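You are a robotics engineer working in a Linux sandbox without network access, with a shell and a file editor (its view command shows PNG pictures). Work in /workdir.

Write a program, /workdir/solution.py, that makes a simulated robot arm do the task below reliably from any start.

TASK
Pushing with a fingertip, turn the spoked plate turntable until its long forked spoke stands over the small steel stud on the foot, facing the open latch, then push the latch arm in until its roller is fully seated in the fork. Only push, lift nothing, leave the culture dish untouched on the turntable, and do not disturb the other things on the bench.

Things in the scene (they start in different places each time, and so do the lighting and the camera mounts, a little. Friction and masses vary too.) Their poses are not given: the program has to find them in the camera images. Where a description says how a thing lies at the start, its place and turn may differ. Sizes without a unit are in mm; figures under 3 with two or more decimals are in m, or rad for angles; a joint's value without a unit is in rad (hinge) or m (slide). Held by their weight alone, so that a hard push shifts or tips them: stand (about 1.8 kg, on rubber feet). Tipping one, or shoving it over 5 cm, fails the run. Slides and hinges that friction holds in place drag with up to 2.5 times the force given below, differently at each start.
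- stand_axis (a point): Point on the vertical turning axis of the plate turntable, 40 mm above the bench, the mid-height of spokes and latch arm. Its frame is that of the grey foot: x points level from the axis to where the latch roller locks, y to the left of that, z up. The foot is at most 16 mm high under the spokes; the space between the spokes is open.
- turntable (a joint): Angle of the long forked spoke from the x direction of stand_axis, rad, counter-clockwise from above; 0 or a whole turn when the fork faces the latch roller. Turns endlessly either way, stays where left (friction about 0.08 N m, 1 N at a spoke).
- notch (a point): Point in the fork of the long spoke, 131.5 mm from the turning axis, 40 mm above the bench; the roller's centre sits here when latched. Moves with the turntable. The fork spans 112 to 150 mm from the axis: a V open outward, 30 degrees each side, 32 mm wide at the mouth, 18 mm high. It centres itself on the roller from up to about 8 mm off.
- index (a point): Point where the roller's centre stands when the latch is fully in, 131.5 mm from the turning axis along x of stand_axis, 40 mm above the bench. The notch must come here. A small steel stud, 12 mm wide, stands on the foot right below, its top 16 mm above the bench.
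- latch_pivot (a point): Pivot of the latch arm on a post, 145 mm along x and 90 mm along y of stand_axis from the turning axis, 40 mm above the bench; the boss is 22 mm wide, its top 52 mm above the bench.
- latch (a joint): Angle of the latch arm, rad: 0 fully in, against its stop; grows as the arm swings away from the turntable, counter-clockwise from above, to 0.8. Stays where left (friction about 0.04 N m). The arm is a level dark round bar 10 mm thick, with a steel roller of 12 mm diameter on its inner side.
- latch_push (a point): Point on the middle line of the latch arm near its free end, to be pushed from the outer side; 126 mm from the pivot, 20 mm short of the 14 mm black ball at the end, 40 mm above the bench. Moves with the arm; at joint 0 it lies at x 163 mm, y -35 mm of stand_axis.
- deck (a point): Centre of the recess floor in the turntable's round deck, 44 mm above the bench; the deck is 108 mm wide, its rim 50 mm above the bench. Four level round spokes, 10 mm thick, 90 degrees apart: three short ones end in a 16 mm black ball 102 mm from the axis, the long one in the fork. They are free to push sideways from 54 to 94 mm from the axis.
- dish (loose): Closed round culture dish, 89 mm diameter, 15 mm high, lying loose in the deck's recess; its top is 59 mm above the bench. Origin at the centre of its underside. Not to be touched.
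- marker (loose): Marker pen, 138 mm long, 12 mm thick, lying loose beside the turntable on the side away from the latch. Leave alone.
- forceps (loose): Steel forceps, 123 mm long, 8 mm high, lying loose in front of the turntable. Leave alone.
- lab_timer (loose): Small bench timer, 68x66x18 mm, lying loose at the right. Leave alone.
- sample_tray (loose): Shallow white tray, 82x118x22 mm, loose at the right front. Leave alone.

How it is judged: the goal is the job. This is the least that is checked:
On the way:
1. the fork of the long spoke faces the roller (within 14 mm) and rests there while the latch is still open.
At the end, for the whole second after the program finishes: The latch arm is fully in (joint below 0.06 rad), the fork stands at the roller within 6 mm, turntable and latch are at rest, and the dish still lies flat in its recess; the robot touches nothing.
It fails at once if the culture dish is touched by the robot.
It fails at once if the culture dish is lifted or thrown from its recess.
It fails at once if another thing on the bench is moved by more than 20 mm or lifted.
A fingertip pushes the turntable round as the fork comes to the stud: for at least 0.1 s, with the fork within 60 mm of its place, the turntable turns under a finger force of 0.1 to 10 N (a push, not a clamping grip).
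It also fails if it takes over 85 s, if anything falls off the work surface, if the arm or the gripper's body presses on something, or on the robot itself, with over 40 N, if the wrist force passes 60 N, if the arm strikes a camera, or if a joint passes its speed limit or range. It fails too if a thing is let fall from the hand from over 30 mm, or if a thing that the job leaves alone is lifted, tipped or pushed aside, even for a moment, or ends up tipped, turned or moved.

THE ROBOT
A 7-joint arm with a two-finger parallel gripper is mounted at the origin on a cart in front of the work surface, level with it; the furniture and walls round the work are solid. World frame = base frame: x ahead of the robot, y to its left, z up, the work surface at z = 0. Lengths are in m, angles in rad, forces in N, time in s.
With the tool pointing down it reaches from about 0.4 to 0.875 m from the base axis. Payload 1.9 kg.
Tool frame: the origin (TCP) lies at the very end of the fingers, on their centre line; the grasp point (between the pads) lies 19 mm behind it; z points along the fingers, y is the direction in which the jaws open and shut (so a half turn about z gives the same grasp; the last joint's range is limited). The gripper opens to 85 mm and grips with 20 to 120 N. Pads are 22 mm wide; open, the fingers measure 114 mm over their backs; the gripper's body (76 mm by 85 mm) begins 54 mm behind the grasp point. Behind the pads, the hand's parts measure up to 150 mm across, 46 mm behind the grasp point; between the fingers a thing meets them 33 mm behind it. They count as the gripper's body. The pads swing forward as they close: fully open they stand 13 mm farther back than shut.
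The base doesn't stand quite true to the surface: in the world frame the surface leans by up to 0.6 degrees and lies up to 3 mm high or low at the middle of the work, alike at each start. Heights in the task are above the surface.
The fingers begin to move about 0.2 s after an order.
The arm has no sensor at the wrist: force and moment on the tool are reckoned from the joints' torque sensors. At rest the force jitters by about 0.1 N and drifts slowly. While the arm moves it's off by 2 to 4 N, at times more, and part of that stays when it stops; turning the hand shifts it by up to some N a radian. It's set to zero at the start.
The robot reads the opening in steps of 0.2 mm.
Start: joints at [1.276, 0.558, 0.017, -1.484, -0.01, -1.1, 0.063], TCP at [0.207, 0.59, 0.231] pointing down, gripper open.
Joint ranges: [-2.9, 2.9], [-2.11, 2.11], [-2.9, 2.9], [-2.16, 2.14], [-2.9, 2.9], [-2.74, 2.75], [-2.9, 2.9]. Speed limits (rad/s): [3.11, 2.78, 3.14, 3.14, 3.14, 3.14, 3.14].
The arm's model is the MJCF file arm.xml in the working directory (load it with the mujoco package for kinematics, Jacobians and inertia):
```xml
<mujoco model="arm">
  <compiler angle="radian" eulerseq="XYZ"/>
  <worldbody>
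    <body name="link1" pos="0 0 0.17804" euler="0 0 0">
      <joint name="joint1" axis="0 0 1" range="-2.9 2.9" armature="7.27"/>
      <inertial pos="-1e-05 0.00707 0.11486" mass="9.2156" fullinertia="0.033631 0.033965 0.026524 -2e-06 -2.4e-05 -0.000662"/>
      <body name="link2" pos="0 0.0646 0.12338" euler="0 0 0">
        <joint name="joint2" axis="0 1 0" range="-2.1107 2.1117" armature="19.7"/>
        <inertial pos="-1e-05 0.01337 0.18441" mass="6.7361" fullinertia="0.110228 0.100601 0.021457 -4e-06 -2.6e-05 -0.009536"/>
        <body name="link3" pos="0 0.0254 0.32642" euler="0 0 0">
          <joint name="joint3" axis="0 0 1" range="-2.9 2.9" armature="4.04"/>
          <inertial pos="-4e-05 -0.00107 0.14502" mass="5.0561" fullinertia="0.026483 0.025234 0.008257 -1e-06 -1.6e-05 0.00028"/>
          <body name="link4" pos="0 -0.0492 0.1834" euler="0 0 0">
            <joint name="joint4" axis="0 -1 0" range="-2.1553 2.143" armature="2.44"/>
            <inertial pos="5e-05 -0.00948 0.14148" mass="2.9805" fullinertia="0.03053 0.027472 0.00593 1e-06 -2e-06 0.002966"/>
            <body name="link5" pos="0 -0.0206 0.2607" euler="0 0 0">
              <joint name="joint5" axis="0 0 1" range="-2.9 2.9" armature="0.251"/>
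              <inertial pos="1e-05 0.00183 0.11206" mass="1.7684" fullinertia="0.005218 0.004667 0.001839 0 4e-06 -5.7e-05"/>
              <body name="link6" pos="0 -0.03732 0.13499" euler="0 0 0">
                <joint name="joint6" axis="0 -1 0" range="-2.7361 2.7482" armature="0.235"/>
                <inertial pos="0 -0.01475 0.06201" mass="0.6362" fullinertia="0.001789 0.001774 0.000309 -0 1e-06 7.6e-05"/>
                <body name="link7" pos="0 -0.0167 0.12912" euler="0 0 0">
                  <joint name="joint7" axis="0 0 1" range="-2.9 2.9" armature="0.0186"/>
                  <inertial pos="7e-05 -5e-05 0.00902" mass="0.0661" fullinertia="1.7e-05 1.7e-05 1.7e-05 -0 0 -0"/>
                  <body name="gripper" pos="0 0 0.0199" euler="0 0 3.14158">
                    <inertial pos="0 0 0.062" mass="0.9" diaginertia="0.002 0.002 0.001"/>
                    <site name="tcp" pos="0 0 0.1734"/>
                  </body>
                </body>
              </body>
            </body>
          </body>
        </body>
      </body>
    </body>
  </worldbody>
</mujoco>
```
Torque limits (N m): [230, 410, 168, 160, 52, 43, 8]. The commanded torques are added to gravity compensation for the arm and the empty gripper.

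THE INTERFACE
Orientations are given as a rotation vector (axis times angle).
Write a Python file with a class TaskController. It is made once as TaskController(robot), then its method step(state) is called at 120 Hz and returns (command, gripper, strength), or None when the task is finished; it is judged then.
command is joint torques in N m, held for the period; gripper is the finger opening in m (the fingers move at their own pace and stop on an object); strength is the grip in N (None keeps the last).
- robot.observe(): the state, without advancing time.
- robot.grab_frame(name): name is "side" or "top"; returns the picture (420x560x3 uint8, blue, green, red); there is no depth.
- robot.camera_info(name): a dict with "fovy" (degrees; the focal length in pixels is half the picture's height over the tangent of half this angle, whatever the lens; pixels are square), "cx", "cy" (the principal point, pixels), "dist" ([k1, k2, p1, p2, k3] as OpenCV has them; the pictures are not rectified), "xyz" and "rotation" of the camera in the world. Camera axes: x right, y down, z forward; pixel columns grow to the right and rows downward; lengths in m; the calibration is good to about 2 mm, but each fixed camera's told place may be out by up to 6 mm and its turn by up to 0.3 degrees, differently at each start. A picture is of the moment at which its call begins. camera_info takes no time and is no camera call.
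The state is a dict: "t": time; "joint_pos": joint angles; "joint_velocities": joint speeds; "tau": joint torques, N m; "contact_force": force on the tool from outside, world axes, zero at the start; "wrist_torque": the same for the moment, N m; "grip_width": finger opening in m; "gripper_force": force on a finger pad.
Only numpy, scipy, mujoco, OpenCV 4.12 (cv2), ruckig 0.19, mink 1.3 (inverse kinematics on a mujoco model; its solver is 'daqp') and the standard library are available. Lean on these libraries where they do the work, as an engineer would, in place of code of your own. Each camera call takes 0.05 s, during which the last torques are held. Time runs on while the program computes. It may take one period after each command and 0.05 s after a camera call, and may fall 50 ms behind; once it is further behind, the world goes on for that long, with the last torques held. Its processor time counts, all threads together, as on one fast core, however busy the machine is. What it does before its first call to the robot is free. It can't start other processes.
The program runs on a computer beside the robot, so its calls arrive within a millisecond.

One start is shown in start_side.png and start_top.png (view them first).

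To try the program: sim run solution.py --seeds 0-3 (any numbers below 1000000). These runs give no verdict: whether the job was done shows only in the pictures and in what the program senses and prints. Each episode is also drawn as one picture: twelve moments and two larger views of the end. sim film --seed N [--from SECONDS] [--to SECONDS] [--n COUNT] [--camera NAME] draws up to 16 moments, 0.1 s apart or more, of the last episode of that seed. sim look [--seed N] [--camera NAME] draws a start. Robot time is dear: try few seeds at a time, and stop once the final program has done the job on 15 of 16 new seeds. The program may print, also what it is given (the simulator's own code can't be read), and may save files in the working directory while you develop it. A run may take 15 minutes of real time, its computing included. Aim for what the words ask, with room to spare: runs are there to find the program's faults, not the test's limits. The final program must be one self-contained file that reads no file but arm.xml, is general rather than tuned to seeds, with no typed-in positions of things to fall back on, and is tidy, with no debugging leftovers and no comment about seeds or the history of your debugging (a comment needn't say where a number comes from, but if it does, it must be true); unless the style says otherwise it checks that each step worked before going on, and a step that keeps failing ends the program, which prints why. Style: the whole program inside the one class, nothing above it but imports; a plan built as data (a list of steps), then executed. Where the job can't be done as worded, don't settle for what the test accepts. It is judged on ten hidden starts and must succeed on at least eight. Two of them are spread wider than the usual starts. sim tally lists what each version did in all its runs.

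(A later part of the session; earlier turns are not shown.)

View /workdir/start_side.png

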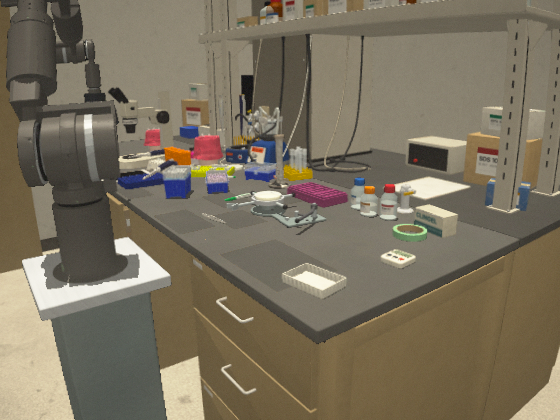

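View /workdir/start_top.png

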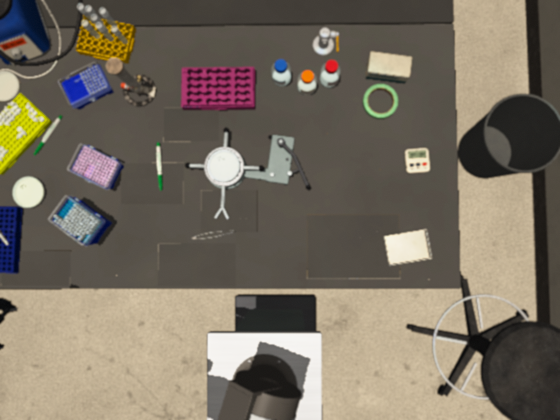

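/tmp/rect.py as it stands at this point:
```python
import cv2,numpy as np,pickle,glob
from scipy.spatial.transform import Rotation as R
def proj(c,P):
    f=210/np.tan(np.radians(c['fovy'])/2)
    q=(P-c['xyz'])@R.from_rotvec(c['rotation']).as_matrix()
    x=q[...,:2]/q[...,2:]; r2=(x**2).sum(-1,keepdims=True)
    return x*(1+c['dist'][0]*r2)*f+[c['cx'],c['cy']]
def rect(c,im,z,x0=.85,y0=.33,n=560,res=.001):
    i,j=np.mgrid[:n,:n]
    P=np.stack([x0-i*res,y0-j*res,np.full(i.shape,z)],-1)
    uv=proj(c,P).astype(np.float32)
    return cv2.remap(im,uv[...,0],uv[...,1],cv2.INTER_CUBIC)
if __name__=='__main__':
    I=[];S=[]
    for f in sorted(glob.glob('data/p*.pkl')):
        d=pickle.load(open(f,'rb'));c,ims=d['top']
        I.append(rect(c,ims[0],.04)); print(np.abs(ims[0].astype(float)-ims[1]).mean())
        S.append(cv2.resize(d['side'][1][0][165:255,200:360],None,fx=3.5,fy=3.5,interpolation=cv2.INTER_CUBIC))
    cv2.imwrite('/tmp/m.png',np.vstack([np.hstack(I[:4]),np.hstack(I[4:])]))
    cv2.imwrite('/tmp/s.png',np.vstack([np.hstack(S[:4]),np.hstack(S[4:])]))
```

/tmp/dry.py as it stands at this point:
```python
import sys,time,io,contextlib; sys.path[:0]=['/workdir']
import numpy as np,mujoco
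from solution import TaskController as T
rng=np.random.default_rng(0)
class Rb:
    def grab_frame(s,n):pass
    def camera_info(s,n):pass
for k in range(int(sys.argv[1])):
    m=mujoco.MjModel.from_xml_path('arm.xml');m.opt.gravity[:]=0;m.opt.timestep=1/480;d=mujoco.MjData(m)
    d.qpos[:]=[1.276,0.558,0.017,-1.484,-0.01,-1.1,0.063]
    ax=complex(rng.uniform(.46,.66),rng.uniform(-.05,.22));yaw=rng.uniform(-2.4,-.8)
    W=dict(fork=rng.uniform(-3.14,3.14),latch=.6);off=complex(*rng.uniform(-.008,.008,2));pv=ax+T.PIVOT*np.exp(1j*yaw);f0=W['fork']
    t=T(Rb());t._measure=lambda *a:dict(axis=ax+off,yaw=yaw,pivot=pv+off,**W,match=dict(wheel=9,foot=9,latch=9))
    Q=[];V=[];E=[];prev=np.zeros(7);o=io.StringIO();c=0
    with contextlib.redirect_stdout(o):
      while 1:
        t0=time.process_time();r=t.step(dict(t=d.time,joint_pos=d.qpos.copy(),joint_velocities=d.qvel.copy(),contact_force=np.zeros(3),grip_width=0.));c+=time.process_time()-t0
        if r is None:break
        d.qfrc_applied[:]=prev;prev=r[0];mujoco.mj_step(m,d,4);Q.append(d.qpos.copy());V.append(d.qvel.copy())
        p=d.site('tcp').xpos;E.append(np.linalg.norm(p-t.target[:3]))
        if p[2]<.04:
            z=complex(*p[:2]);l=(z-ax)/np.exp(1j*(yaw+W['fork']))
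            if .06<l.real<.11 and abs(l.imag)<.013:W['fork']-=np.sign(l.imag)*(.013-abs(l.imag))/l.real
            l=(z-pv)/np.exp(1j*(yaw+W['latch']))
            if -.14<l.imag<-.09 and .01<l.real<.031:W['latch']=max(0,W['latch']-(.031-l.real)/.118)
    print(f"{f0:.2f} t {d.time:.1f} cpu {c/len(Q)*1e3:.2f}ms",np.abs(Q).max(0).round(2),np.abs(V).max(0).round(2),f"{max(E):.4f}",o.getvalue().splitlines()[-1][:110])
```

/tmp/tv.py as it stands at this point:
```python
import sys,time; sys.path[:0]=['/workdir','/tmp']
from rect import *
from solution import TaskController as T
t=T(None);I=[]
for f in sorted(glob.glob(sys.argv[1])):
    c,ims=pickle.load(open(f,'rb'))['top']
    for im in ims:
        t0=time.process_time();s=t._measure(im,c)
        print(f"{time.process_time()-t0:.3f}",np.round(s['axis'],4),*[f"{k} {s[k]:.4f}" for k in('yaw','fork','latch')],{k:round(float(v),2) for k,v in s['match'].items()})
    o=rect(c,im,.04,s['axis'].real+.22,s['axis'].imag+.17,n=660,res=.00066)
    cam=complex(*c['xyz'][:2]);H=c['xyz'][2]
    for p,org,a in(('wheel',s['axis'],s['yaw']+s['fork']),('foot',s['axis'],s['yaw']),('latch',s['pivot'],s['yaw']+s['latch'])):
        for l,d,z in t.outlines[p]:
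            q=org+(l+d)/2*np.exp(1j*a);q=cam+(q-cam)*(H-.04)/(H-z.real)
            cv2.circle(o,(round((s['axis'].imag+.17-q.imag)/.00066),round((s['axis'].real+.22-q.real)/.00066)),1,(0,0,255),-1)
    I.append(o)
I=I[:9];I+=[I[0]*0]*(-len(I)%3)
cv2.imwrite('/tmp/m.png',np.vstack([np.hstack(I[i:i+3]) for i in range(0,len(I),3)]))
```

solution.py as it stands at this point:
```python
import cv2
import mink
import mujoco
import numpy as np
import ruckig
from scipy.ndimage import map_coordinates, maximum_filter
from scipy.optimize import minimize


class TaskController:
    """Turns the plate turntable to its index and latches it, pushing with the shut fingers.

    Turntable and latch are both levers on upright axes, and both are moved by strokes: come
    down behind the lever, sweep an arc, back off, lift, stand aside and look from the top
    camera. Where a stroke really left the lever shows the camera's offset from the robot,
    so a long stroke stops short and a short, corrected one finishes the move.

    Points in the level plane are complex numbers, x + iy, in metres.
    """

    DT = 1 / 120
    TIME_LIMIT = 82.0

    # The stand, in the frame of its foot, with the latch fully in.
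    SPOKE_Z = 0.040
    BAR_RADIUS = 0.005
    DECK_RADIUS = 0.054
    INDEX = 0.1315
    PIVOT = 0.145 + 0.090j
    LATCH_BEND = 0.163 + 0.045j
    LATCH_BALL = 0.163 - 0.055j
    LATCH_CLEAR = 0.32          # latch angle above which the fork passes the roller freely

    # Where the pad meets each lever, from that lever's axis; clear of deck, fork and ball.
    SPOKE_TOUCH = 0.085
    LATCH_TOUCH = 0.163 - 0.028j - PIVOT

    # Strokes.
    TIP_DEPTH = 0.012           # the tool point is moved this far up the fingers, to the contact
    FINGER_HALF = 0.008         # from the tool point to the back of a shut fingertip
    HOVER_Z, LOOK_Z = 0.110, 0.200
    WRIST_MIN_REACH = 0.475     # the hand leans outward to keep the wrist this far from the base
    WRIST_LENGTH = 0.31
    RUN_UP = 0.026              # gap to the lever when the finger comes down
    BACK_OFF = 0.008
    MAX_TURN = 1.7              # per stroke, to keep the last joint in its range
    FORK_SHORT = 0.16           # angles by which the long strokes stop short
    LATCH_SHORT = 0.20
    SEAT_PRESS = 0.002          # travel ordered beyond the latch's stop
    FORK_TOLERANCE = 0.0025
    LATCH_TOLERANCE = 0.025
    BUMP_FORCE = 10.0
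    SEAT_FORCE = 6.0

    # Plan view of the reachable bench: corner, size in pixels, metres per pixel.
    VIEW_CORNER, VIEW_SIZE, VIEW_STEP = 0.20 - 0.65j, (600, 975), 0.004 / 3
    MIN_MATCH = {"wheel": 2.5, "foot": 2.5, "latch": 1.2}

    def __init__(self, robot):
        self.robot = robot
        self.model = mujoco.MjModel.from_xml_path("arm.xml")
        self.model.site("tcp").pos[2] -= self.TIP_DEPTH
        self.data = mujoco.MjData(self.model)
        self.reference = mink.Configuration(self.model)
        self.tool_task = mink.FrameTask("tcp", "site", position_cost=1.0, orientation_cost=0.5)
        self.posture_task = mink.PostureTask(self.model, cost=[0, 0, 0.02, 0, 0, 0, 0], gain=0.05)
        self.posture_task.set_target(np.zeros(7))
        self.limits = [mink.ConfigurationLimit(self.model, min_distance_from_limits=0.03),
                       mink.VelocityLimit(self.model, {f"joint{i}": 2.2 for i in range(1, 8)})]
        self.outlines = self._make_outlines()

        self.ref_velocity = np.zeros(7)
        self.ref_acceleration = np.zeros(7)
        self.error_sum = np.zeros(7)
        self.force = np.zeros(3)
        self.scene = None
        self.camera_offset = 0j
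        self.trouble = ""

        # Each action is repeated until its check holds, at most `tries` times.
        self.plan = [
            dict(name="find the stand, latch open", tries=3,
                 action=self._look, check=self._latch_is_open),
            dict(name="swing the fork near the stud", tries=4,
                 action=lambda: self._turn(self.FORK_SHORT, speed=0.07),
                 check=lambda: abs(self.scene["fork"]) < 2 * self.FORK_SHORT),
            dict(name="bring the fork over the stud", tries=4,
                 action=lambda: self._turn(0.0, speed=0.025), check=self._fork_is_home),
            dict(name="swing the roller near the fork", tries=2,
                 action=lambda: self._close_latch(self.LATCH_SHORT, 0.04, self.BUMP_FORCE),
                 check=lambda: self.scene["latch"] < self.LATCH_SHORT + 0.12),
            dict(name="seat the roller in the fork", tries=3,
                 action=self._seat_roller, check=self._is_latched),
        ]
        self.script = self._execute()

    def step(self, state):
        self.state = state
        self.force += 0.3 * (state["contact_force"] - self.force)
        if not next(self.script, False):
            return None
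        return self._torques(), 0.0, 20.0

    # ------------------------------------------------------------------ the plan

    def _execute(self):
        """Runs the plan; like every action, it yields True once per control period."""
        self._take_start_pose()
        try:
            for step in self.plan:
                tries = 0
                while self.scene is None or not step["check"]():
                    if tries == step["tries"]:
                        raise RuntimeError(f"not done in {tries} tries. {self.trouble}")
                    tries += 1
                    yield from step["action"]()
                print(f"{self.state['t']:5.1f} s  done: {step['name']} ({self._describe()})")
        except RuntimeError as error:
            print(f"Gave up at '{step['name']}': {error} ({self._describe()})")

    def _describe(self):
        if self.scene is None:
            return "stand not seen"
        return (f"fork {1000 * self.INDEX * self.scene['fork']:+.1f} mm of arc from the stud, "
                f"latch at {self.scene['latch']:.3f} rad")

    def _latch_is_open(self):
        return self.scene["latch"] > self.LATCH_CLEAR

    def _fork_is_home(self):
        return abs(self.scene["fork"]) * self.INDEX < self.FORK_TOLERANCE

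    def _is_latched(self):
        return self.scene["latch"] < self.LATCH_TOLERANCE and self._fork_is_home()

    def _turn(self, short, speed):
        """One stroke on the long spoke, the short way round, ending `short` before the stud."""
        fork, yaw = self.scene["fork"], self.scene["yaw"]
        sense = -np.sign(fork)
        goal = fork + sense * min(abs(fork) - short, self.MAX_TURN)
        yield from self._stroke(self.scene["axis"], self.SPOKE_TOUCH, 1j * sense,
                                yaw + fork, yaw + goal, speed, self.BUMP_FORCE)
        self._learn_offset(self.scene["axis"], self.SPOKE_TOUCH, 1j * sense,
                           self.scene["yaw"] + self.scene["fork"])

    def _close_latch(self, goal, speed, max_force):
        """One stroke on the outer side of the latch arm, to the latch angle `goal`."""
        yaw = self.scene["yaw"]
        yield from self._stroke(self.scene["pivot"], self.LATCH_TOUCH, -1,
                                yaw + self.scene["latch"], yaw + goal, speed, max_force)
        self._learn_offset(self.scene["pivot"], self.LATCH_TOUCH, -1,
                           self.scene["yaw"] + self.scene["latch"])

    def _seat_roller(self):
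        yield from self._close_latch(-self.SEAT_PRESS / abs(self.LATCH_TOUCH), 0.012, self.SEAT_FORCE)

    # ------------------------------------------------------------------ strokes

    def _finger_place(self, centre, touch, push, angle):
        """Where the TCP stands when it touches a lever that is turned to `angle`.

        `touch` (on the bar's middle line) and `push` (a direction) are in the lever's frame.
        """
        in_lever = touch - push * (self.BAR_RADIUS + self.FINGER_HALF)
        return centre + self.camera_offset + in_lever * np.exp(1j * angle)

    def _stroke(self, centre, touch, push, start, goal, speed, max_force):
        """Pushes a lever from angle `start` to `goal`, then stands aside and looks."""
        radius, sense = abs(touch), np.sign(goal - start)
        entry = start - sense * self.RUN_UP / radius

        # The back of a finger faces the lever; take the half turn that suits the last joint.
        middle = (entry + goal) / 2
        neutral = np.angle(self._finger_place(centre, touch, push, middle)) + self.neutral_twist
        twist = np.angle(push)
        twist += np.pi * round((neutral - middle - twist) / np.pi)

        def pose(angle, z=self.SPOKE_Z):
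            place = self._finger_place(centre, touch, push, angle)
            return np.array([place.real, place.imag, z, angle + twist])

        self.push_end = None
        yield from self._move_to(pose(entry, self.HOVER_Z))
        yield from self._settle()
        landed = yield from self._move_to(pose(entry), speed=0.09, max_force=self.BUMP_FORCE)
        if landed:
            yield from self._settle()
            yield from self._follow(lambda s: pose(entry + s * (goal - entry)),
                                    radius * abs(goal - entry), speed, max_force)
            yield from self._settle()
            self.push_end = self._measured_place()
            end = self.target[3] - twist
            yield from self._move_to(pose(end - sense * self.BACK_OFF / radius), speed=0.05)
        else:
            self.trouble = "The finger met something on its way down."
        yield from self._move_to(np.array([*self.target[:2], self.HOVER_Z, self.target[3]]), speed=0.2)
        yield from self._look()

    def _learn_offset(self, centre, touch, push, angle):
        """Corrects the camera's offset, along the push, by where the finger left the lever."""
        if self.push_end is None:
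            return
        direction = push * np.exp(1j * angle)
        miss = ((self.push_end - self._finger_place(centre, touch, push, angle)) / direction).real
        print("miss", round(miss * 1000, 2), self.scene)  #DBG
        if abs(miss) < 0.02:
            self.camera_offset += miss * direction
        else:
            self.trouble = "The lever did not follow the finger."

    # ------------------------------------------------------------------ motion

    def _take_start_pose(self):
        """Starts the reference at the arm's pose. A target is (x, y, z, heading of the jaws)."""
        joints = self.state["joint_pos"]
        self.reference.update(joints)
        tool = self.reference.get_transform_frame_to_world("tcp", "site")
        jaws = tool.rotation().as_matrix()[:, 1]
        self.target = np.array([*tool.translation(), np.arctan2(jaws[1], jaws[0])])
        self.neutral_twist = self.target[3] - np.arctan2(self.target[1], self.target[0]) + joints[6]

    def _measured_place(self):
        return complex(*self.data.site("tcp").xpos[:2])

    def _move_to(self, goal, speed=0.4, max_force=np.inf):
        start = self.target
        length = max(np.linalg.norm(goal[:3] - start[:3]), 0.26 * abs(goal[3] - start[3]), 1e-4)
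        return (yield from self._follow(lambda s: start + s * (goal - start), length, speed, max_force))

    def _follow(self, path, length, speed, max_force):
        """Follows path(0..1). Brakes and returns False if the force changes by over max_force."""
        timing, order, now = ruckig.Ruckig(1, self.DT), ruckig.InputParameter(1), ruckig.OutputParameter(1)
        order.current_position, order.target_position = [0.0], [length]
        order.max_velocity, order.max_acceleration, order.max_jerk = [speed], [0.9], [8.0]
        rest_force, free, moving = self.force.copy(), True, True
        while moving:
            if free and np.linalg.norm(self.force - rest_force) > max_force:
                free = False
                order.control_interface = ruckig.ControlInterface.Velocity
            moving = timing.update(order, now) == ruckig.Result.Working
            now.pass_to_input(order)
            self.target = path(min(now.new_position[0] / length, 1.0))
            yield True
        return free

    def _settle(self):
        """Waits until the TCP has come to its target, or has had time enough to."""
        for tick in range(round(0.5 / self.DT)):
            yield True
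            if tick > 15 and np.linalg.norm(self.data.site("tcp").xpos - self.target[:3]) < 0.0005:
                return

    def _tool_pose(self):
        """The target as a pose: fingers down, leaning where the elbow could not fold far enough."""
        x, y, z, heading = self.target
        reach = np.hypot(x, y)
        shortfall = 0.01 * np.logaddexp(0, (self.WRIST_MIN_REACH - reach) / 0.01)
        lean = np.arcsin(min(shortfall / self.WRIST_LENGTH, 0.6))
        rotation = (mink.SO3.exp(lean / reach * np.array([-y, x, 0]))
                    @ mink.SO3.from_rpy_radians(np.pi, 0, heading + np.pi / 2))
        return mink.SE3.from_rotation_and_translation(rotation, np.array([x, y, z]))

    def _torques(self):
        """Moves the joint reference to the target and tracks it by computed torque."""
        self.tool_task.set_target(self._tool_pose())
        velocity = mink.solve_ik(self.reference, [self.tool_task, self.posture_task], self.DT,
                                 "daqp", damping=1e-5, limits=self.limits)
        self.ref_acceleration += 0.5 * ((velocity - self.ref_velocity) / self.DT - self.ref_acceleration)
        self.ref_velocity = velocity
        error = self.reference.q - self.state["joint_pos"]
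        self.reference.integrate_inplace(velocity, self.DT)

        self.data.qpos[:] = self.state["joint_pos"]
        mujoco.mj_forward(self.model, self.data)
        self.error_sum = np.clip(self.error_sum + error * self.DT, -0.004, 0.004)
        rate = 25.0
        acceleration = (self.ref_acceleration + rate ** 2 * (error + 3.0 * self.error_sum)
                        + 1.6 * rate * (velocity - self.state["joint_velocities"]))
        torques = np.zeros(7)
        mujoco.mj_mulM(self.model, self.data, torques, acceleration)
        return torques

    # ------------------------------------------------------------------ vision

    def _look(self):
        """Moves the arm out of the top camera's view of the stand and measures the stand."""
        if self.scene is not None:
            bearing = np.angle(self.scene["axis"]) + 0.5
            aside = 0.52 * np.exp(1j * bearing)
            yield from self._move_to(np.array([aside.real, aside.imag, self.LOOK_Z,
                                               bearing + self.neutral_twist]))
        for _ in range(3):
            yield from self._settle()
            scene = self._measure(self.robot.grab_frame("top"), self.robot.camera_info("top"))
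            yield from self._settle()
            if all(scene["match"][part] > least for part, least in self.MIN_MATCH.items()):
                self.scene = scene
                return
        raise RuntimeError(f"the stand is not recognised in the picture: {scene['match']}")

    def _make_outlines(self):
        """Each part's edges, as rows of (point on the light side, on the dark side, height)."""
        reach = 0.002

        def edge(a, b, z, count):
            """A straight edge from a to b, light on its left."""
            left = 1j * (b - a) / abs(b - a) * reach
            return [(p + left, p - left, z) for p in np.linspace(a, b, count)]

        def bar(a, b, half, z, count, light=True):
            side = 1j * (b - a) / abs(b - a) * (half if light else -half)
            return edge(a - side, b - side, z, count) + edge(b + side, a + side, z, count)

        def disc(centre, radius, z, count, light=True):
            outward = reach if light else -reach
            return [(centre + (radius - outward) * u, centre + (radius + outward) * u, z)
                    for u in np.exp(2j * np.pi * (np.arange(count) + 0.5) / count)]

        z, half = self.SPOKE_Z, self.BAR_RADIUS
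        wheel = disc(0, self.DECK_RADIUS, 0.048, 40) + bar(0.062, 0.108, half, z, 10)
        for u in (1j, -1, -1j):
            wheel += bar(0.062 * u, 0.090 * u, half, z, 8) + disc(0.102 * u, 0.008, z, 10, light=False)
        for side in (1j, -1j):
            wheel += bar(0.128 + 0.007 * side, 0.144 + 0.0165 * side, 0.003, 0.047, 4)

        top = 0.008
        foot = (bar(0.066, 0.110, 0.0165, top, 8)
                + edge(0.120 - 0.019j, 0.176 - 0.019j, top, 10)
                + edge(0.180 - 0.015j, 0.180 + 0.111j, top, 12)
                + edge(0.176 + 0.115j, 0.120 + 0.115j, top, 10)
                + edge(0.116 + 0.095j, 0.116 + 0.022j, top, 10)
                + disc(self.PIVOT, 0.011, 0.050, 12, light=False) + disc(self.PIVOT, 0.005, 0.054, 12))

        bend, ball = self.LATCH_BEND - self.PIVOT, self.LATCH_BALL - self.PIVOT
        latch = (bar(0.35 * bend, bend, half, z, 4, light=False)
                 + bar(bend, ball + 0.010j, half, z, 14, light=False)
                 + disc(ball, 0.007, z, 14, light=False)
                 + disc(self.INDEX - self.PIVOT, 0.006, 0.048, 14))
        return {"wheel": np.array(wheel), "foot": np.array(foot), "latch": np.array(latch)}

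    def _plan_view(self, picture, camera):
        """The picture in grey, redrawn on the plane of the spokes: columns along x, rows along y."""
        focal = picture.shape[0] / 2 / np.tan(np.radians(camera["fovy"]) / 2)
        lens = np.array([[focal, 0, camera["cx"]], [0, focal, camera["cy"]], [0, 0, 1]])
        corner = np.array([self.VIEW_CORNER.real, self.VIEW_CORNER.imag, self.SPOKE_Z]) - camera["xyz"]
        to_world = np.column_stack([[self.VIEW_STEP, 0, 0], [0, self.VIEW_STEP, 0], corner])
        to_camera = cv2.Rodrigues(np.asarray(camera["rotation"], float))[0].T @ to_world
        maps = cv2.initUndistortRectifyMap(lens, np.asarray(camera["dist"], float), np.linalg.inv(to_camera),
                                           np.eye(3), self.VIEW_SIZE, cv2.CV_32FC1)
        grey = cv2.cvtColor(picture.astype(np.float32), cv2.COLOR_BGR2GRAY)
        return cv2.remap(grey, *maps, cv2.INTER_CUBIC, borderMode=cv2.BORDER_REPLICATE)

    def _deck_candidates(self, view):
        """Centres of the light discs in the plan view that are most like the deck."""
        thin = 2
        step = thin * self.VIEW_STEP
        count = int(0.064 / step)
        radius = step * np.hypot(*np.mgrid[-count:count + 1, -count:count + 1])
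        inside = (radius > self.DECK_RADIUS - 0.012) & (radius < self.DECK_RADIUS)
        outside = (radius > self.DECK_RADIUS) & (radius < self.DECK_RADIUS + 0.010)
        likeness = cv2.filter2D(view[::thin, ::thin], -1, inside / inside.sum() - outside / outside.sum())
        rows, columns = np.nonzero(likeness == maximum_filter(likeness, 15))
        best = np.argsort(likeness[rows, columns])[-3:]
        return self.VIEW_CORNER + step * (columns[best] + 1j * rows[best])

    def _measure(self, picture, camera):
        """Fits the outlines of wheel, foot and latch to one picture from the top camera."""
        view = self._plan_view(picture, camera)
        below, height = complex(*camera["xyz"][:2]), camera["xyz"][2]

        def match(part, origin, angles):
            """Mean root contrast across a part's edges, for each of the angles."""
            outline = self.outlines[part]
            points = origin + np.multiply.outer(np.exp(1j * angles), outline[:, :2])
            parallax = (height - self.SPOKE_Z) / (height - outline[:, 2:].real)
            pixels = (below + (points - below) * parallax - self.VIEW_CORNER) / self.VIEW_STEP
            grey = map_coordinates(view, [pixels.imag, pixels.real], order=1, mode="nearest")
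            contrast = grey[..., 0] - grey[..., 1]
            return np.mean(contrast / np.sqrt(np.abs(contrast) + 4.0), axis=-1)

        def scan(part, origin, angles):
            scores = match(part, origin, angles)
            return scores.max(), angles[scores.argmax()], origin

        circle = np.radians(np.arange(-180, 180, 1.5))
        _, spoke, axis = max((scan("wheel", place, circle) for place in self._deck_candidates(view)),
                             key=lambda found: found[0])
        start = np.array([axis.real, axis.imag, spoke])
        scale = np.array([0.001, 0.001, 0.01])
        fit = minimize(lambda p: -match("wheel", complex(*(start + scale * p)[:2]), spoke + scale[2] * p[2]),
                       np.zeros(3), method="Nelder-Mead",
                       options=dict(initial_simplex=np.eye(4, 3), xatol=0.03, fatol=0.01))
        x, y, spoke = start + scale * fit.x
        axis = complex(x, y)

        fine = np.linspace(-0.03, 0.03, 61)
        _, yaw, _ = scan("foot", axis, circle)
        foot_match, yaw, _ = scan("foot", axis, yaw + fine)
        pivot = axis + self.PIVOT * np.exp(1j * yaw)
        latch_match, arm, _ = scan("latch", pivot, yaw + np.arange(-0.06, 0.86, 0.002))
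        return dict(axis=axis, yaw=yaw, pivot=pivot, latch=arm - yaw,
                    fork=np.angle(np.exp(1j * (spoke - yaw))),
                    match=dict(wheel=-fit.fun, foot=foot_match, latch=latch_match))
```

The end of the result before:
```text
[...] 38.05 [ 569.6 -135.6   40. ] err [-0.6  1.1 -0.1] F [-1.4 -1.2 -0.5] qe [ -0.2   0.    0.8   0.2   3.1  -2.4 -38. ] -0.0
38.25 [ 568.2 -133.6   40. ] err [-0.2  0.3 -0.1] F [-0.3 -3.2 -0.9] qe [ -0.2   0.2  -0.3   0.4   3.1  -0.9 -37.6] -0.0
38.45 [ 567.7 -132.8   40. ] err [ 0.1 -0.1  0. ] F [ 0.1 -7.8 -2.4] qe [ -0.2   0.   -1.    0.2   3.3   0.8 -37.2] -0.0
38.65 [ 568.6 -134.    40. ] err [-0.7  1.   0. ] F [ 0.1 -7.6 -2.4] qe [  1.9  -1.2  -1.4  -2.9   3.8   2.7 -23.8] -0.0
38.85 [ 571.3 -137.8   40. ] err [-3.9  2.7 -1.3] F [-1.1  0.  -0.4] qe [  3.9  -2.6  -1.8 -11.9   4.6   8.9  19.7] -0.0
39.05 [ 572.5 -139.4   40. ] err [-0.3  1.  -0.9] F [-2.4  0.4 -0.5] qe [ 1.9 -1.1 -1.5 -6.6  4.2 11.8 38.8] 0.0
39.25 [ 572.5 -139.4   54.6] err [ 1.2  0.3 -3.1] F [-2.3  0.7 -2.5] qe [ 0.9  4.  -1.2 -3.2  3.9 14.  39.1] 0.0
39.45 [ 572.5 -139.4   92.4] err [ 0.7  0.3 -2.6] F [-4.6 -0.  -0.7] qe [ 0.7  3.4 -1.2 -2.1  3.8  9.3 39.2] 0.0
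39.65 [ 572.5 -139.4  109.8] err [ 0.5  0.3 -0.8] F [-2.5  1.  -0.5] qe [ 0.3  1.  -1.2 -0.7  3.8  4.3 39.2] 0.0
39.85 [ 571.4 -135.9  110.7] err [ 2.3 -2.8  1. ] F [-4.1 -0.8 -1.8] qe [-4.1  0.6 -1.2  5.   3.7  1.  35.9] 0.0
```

```bash
cd /workdir; cat > /tmp/fr.py <<'E'
import pickle,sys,numpy as np,mujoco
from scipy.ndimage import gaussian_filter1d as G
np.set_printoptions(suppress=True,linewidth=200,precision=2)
L,P=pickle.load(open(sys.argv[1],'rb'));dt=1/120
m=mujoco.MjModel.from_xml_path('arm.xml');d=mujoco.MjData(m)
q=L[:,11:18];r=L[:,18:25];rp=np.r_[r[:1],r[:-1]];v=(r-rp)/dt;e=rp-q
qd=np.gradient(q,dt,axis=0);qdd=G(np.gradient(qd,dt,axis=0),3,axis=0)
S=np.zeros(7);a=np.zeros(7);F=[];Gr=[]
for i in range(len(q)):
    a+=.5*((v[i]-v[max(i-1,0)])/dt-a);S=np.clip(S+e[i]*dt,-.004,.004)
    d.qpos[:]=q[i];mujoco.mj_forward(m,d);t=np.zeros(7)
    mujoco.mj_mulM(m,d,t,a+625*(e[i]+3*S)+40*(v[i]-qd[i])-qdd[i]);F.append(t);Gr.append(d.qfrc_bias.copy())
F=G(np.array(F),3,axis=0);Gr=np.array(Gr)
M=np.zeros((7,7));[mujoco.mj_mulM(m,d,M[i],np.eye(7)[i]) for i in range(7)];print(M)
for j in range(7):
    print('joint',j+1,'grav',np.abs(Gr[:,j]).mean().round(1))
    for lo,hi in((.003,.01),(.01,.03),(.03,.1),(.1,.3),(.3,1),(1,3)):
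        o=[]
        for s in(1,-1):
            k=(s*qd[:,j]>lo)&(s*qd[:,j]<hi)
            o.append(f"{np.median(F[k,j]):6.2f}+-{F[k,j].std():.2f} n{k.sum()}" if k.sum()>10 else '-')
        print('  ',lo,hi,o)
    k=np.abs(qd[:,j])>.02
    if k.sum()>20:
        s=np.sign(qd[k,j]);print('  fit c,load,visc,bias',np.linalg.lstsq(np.c_[s,s*np.abs(Gr[k,j]),qd[k,j],s*s],F[k,j],rcond=None)[0])
E
python /tmp/fr.py data/r1799221602646066747.pkl
```

```text
[[ 8.89 -0.33  0.86  0.01  0.09  0.01 -0.  ]
 [-0.33 22.92  0.19 -0.42  0.03  0.    0.  ]
 [ 0.86  0.19  4.73  0.07  0.08  0.03 -0.  ]
 [ 0.01 -0.42  0.07  3.2  -0.04  0.11 -0.  ]
 [ 0.09  0.03  0.08 -0.04  0.29 -0.01  0.  ]
 [ 0.01  0.    0.03  0.11 -0.01  0.28 -0.  ]
 [-0.    0.   -0.   -0.    0.   -0.    0.02]]
joint 1 grav 0.0
   0.003 0.01 [' 14.09+-0.99 n271', '-13.75+-2.50 n153']
   0.01 0.03 [' 14.11+-0.64 n501', '-13.86+-0.82 n107']
   0.03 0.1 [' 14.82+-1.49 n90', '-14.28+-1.09 n141']
   0.1 0.3 [' 16.85+-0.78 n131', '-16.14+-0.96 n218']
   0.3 1 [' 21.76+-1.96 n552', '-22.75+-2.54 n653']
   1 3 ['-', '-']
  fit c,load,visc,bias [13.91  0.   13.75 -0.05]
joint 2 grav 49.5
   0.003 0.01 [' 21.27+-2.21 n365', '-22.99+-5.51 n132']
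   0.01 0.03 [' 21.93+-1.35 n335', '-22.87+-4.91 n514']
   0.03 0.1 [' 22.20+-1.35 n335', '-23.52+-1.34 n416']
   0.1 0.3 [' 24.56+-1.53 n684', '-26.05+-1.32 n582']
   0.3 1 [' 29.12+-0.90 n97', '-28.30+-0.89 n119']
   1 3 ['-', '-']
  fit c,load,visc,bias [18.96  0.05 21.14 -0.46]
joint 3 grav 2.8
   0.003 0.01 [' 10.34+-1.23 n258', '-10.47+-2.15 n234']
   0.01 0.03 [' 10.24+-0.23 n104', '-10.55+-0.55 n139']
   0.03 0.1 ['-', '-10.77+-1.05 n35']
   0.1 0.3 ['-', '-']
   0.3 1 ['-', '-']
   1 3 ['-', '-']
  fit c,load,visc,bias [  3.27   2.22 -47.22  -3.27]
joint 4 grav 11.0
   0.003 0.01 [' 13.75+-1.69 n207', '-13.76+-3.10 n127']
   0.01 0.03 [' 14.01+-1.31 n173', '-13.96+-1.67 n303']
   0.03 0.1 [' 14.25+-0.58 n506', '-14.17+-0.96 n761']
   0.1 0.3 [' 15.31+-1.09 n398', '-15.42+-0.44 n544']
   0.3 1 [' 17.47+-0.84 n147', '-18.00+-1.62 n177']
   1 3 ['-', '-']
  fit c,load,visc,bias [15.84 -0.2  10.61 -0.08]
joint 5 grav 0.5
   0.003 0.01 ['-', '-']
   0.01 0.03 ['  4.31+-0.02 n21', '-']
   0.03 0.1 ['  4.35+-0.12 n22', '-']
   0.1 0.3 ['-', '-']
   0.3 1 ['-', '-']
   1 3 ['-', '-']
  fit c,load,visc,bias [-1.07 12.32 -6.56 -1.07]
joint 6 grav 0.0
   0.003 0.01 ['  1.99+-0.29 n119', ' -1.99+-0.38 n132']
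   0.01 0.03 ['  1.99+-0.14 n398', ' -2.01+-0.22 n144']
   0.03 0.1 ['  1.93+-0.18 n465', ' -2.04+-0.30 n357']
   0.1 0.3 ['  2.12+-0.05 n663', ' -2.18+-0.27 n576']
   0.3 1 ['  2.28+-0.05 n100', ' -2.32+-0.04 n117']
   1 3 ['-', '-']
  fit c,load,visc,bias [ 1.87  0.25  1.17 -0.01]
joint 7 grav 0.0
   0.003 0.01 ['  0.56+-0.00 n75', ' -0.56+-0.01 n63']
   0.01 0.03 ['  0.57+-0.02 n76', ' -0.57+-0.02 n76']
   0.03 0.1 ['  0.58+-0.02 n92', ' -0.58+-0.02 n63']
   0.1 0.3 ['  0.59+-0.01 n378', ' -0.63+-0.02 n214']
   0.3 1 ['  0.68+-0.04 n548', ' -0.73+-0.06 n600']
   1 3 ['  0.82+-0.08 n235', ' -0.81+-0.01 n201']
  fit c,load,visc,bias [   0.56 -231.99    0.24   -0.  ]
```

```bash
cd /workdir; python - <<'E'
s=open('solution.py').read()
def rep(a,b):
    global s
    assert a in s,a
    s=s.replace(a,b)
rep("FINGER_HALF = 0.008 ","FINGER_HALF = 0.013 ")
rep("    TIME_LIMIT = 82.0\n",'''    LAST_TRY_TIME = 74.0        # no stroke is begun later than this

    # Joint control. The frictions were fitted to the torques of a trial run.
    SERVO_RATE = 28.0
    DRY_FRICTION = np.array([14.0, 21.5, 10.3, 13.8, 4.2, 1.95, 0.56])
    VISCOUS_FRICTION = np.array([14.0, 21.0, 0.0, 10.0, 0.0, 1.2, 0.24])
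    FRICTION_SHARE = 0.85
''')
rep('''                    tries += 1
''','''                    if self.state["t"] > self.LAST_TRY_TIME:
                        raise RuntimeError(f"out of time. {self.trouble}")
                    tries += 1
''')
rep('''        rate = 25.0
''','''        rate = self.SERVO_RATE
''')
rep('''        return torques
''','''        slip = np.tanh((velocity + 8.0 * error) / 0.008)
        return torques + self.FRICTION_SHARE * self.DRY_FRICTION * slip + self.VISCOUS_FRICTION * velocity
''')
rep("-0.004, 0.004)","-0.002, 0.002)")
rep("Brakes and returns False if the force changes by over max_force.","Brakes and returns False if it meets a resistance over max_force.")
rep('''            if free and np.linalg.norm(self.force - rest_force) > max_force:
''','''            ahead = path(now.new_position[0] / length + 0.01)[:3] - self.target[:3]
            if free and (rest_force - self.force) @ ahead > max_force * np.linalg.norm(ahead) > 0:
''')
rep("order.current_position, order.target_position = [0.0], [length]","order.current_position, order.target_position = [0.0], [length]")
rep("now.new_position[0] / length + 0.01","order.current_position[0] / length + 0.01")
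rep("max_force=np.inf","max_force=25.0")
rep("    BUMP_FORCE = 10.0\n    SEAT_FORCE = 6.0\n","    LATCHED_FORK_TOLERANCE = 0.004\n\n    # Resistances at which a move is stopped.\n    LAND_FORCE, SWEEP_FORCE, SEAT_FORCE = 6.0, 10.0, 5.0\n")
rep("speed=0.09, max_force=self.BUMP_FORCE","speed=0.09, max_force=self.LAND_FORCE")
rep("self.BUMP_FORCE","self.SWEEP_FORCE")
rep('''        return self.scene["latch"] < self.LATCH_TOLERANCE and self._fork_is_home()''','''        return (self.scene["latch"] < self.LATCH_TOLERANCE
                and abs(self.scene["fork"]) * self.INDEX < self.LATCHED_FORK_TOLERANCE)''')
rep('''round(miss * 1000, 2), self.scene)''','''round(miss * 1000, 2), np.round(direction,2), np.round(self.scene["axis"],4), round(self.scene["yaw"],3), [round(float(v),1) for v in self.scene["match"].values()])''')
open('solution.py','w').write(s)
s=open('/tmp/dry.py').read()
rep("d=mujoco.MjData(m)","m.dof_frictionloss[:]=T.DRY_FRICTION*[.75,1,1.25][k%3];m.dof_damping[:]=[14,21,10,10,4,1.2,.24];m.dof_solimp[:,:2]=.9999;m.dof_solref[:,0]=.005;m.site('tcp').pos[2]-=.012;d=mujoco.MjData(m)")
rep("prev;prev=r[0]","prev if k%2 else r[0];prev=r[0]")
rep("E.append(np.linalg.norm(p-t.target[:3]))","E.append(np.linalg.norm(p-t.target[:3])*(p[2]<.06))")
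s=s.replace(".013",".018").replace(".031",".036").replace("p[2]<.04:","p[2]<.05:")
open('/tmp/dry.py','w').write(s)
E
python /tmp/dry.py 6
cat > /tmp/ends.py <<'E'
import sys; sys.path[:0]=['/workdir','/tmp']
from rect import *
from solution import TaskController as T
t=T(None);I=[]
for f in sys.argv[2:]:
  L,P=pickle.load(open(f,'rb'))
  for k in eval(sys.argv[1]):
    im,c,s,_=P[k];s=t._measure(im,c)
    cam=complex(*c['xyz'][:2]);H=c['xyz'][2];res=.0005
    i,j=np.mgrid[:400,:500];w=s['axis']+np.exp(1j*s['yaw'])*((j*res-.02)+1j*(.12-i*res))
    uv=proj(c,np.dstack([w.real,w.imag,np.full(i.shape,.04)])).astype(np.float32)
    o=cv2.remap(im,uv[...,0],uv[...,1],cv2.INTER_CUBIC)
    for p,org,a in(('wheel',s['axis'],s['yaw']+s['fork']),('foot',s['axis'],s['yaw']),('latch',s['pivot'],s['yaw']+s['latch'])):
        for l,d,z in t.outlines[p]:
            q=org+(l+d)/2*np.exp(1j*a);q=cam+(q-cam)*(H-.04)/(H-z.real);q=(q-s['axis'])/np.exp(1j*s['yaw'])
            cv2.circle(o,(round((q.real+.02)/res),round((.12-q.imag)/res)),1,(0,0,255),-1)
    cv2.putText(o,f"{s['fork']*131.5:.1f} {s['latch']:.3f}",(5,20),0,.6,(0,255,255));I.append(o)
I+=[I[0]*0]*(-len(I)%4)
cv2.imwrite('/tmp/m.png',np.vstack([np.hstack(I[i:i+4]) for i in range(0,len(I),4)]))
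E
python /tmp/ends.py 1,2,3,4 data/r*.pkl
```

View /tmp/m.png

```text
-3.04 t 44.1 cpu 0.17ms [1.28 0.88 0.02 2.06 0.01 1.1  2.38] [0.9  0.38 0.11 0.54 0.08 0.47 1.85] 0.0011  44.1 s  done: seat the roller in the fork (fork -0.3 mm of arc from the stud, latch at 0.000 rad)
2.73 t 47.0 cpu 0.17ms [1.29 0.9  0.02 1.93 0.01 1.1  1.68] [0.79 0.47 0.15 0.64 0.04 0.4  1.13] 0.0011  47.0 s  done: seat the roller in the fork (fork +2.0 mm of arc from the stud, latch at 0.000 rad)
-2.04 t 42.3 cpu 0.16ms [1.29 1.08 0.02 1.94 0.01 1.17 1.71] [0.81 0.55 0.1  1.   0.03 0.45 1.77] 0.0019  42.3 s  done: seat the roller in the fork (fork +0.2 mm of arc from the stud, latch at 0.000 rad)
-2.36 t 41.9 cpu 0.17ms [1.29 0.76 0.02 2.06 0.04 1.1  2.18] [1.03 0.39 0.16 0.46 0.1  0.47 1.1 ] 0.0014  41.9 s  done: seat the roller in the fork (fork +0.2 mm of arc from the stud, latch at 0.000 rad)
3.02 t 47.1 cpu 0.17ms [1.29 1.07 0.02 1.97 0.01 1.17 2.28] [0.81 0.56 0.1  0.99 0.04 0.44 1.67] 0.0011  47.1 s  done: seat the roller in the fork (fork +0.8 mm of arc from the stud, latch at 0.000 rad)
1.39 t 41.8 cpu 0.16ms [1.29 0.89 0.02 2.04 0.01 1.1  2.02] [0.86 0.39 0.14 0.58 0.03 0.48 1.59] 0.0018  41.8 s  done: seat the roller in the fork (fork +1.2 mm of arc from the stud, latch at 0.000 rad)
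```

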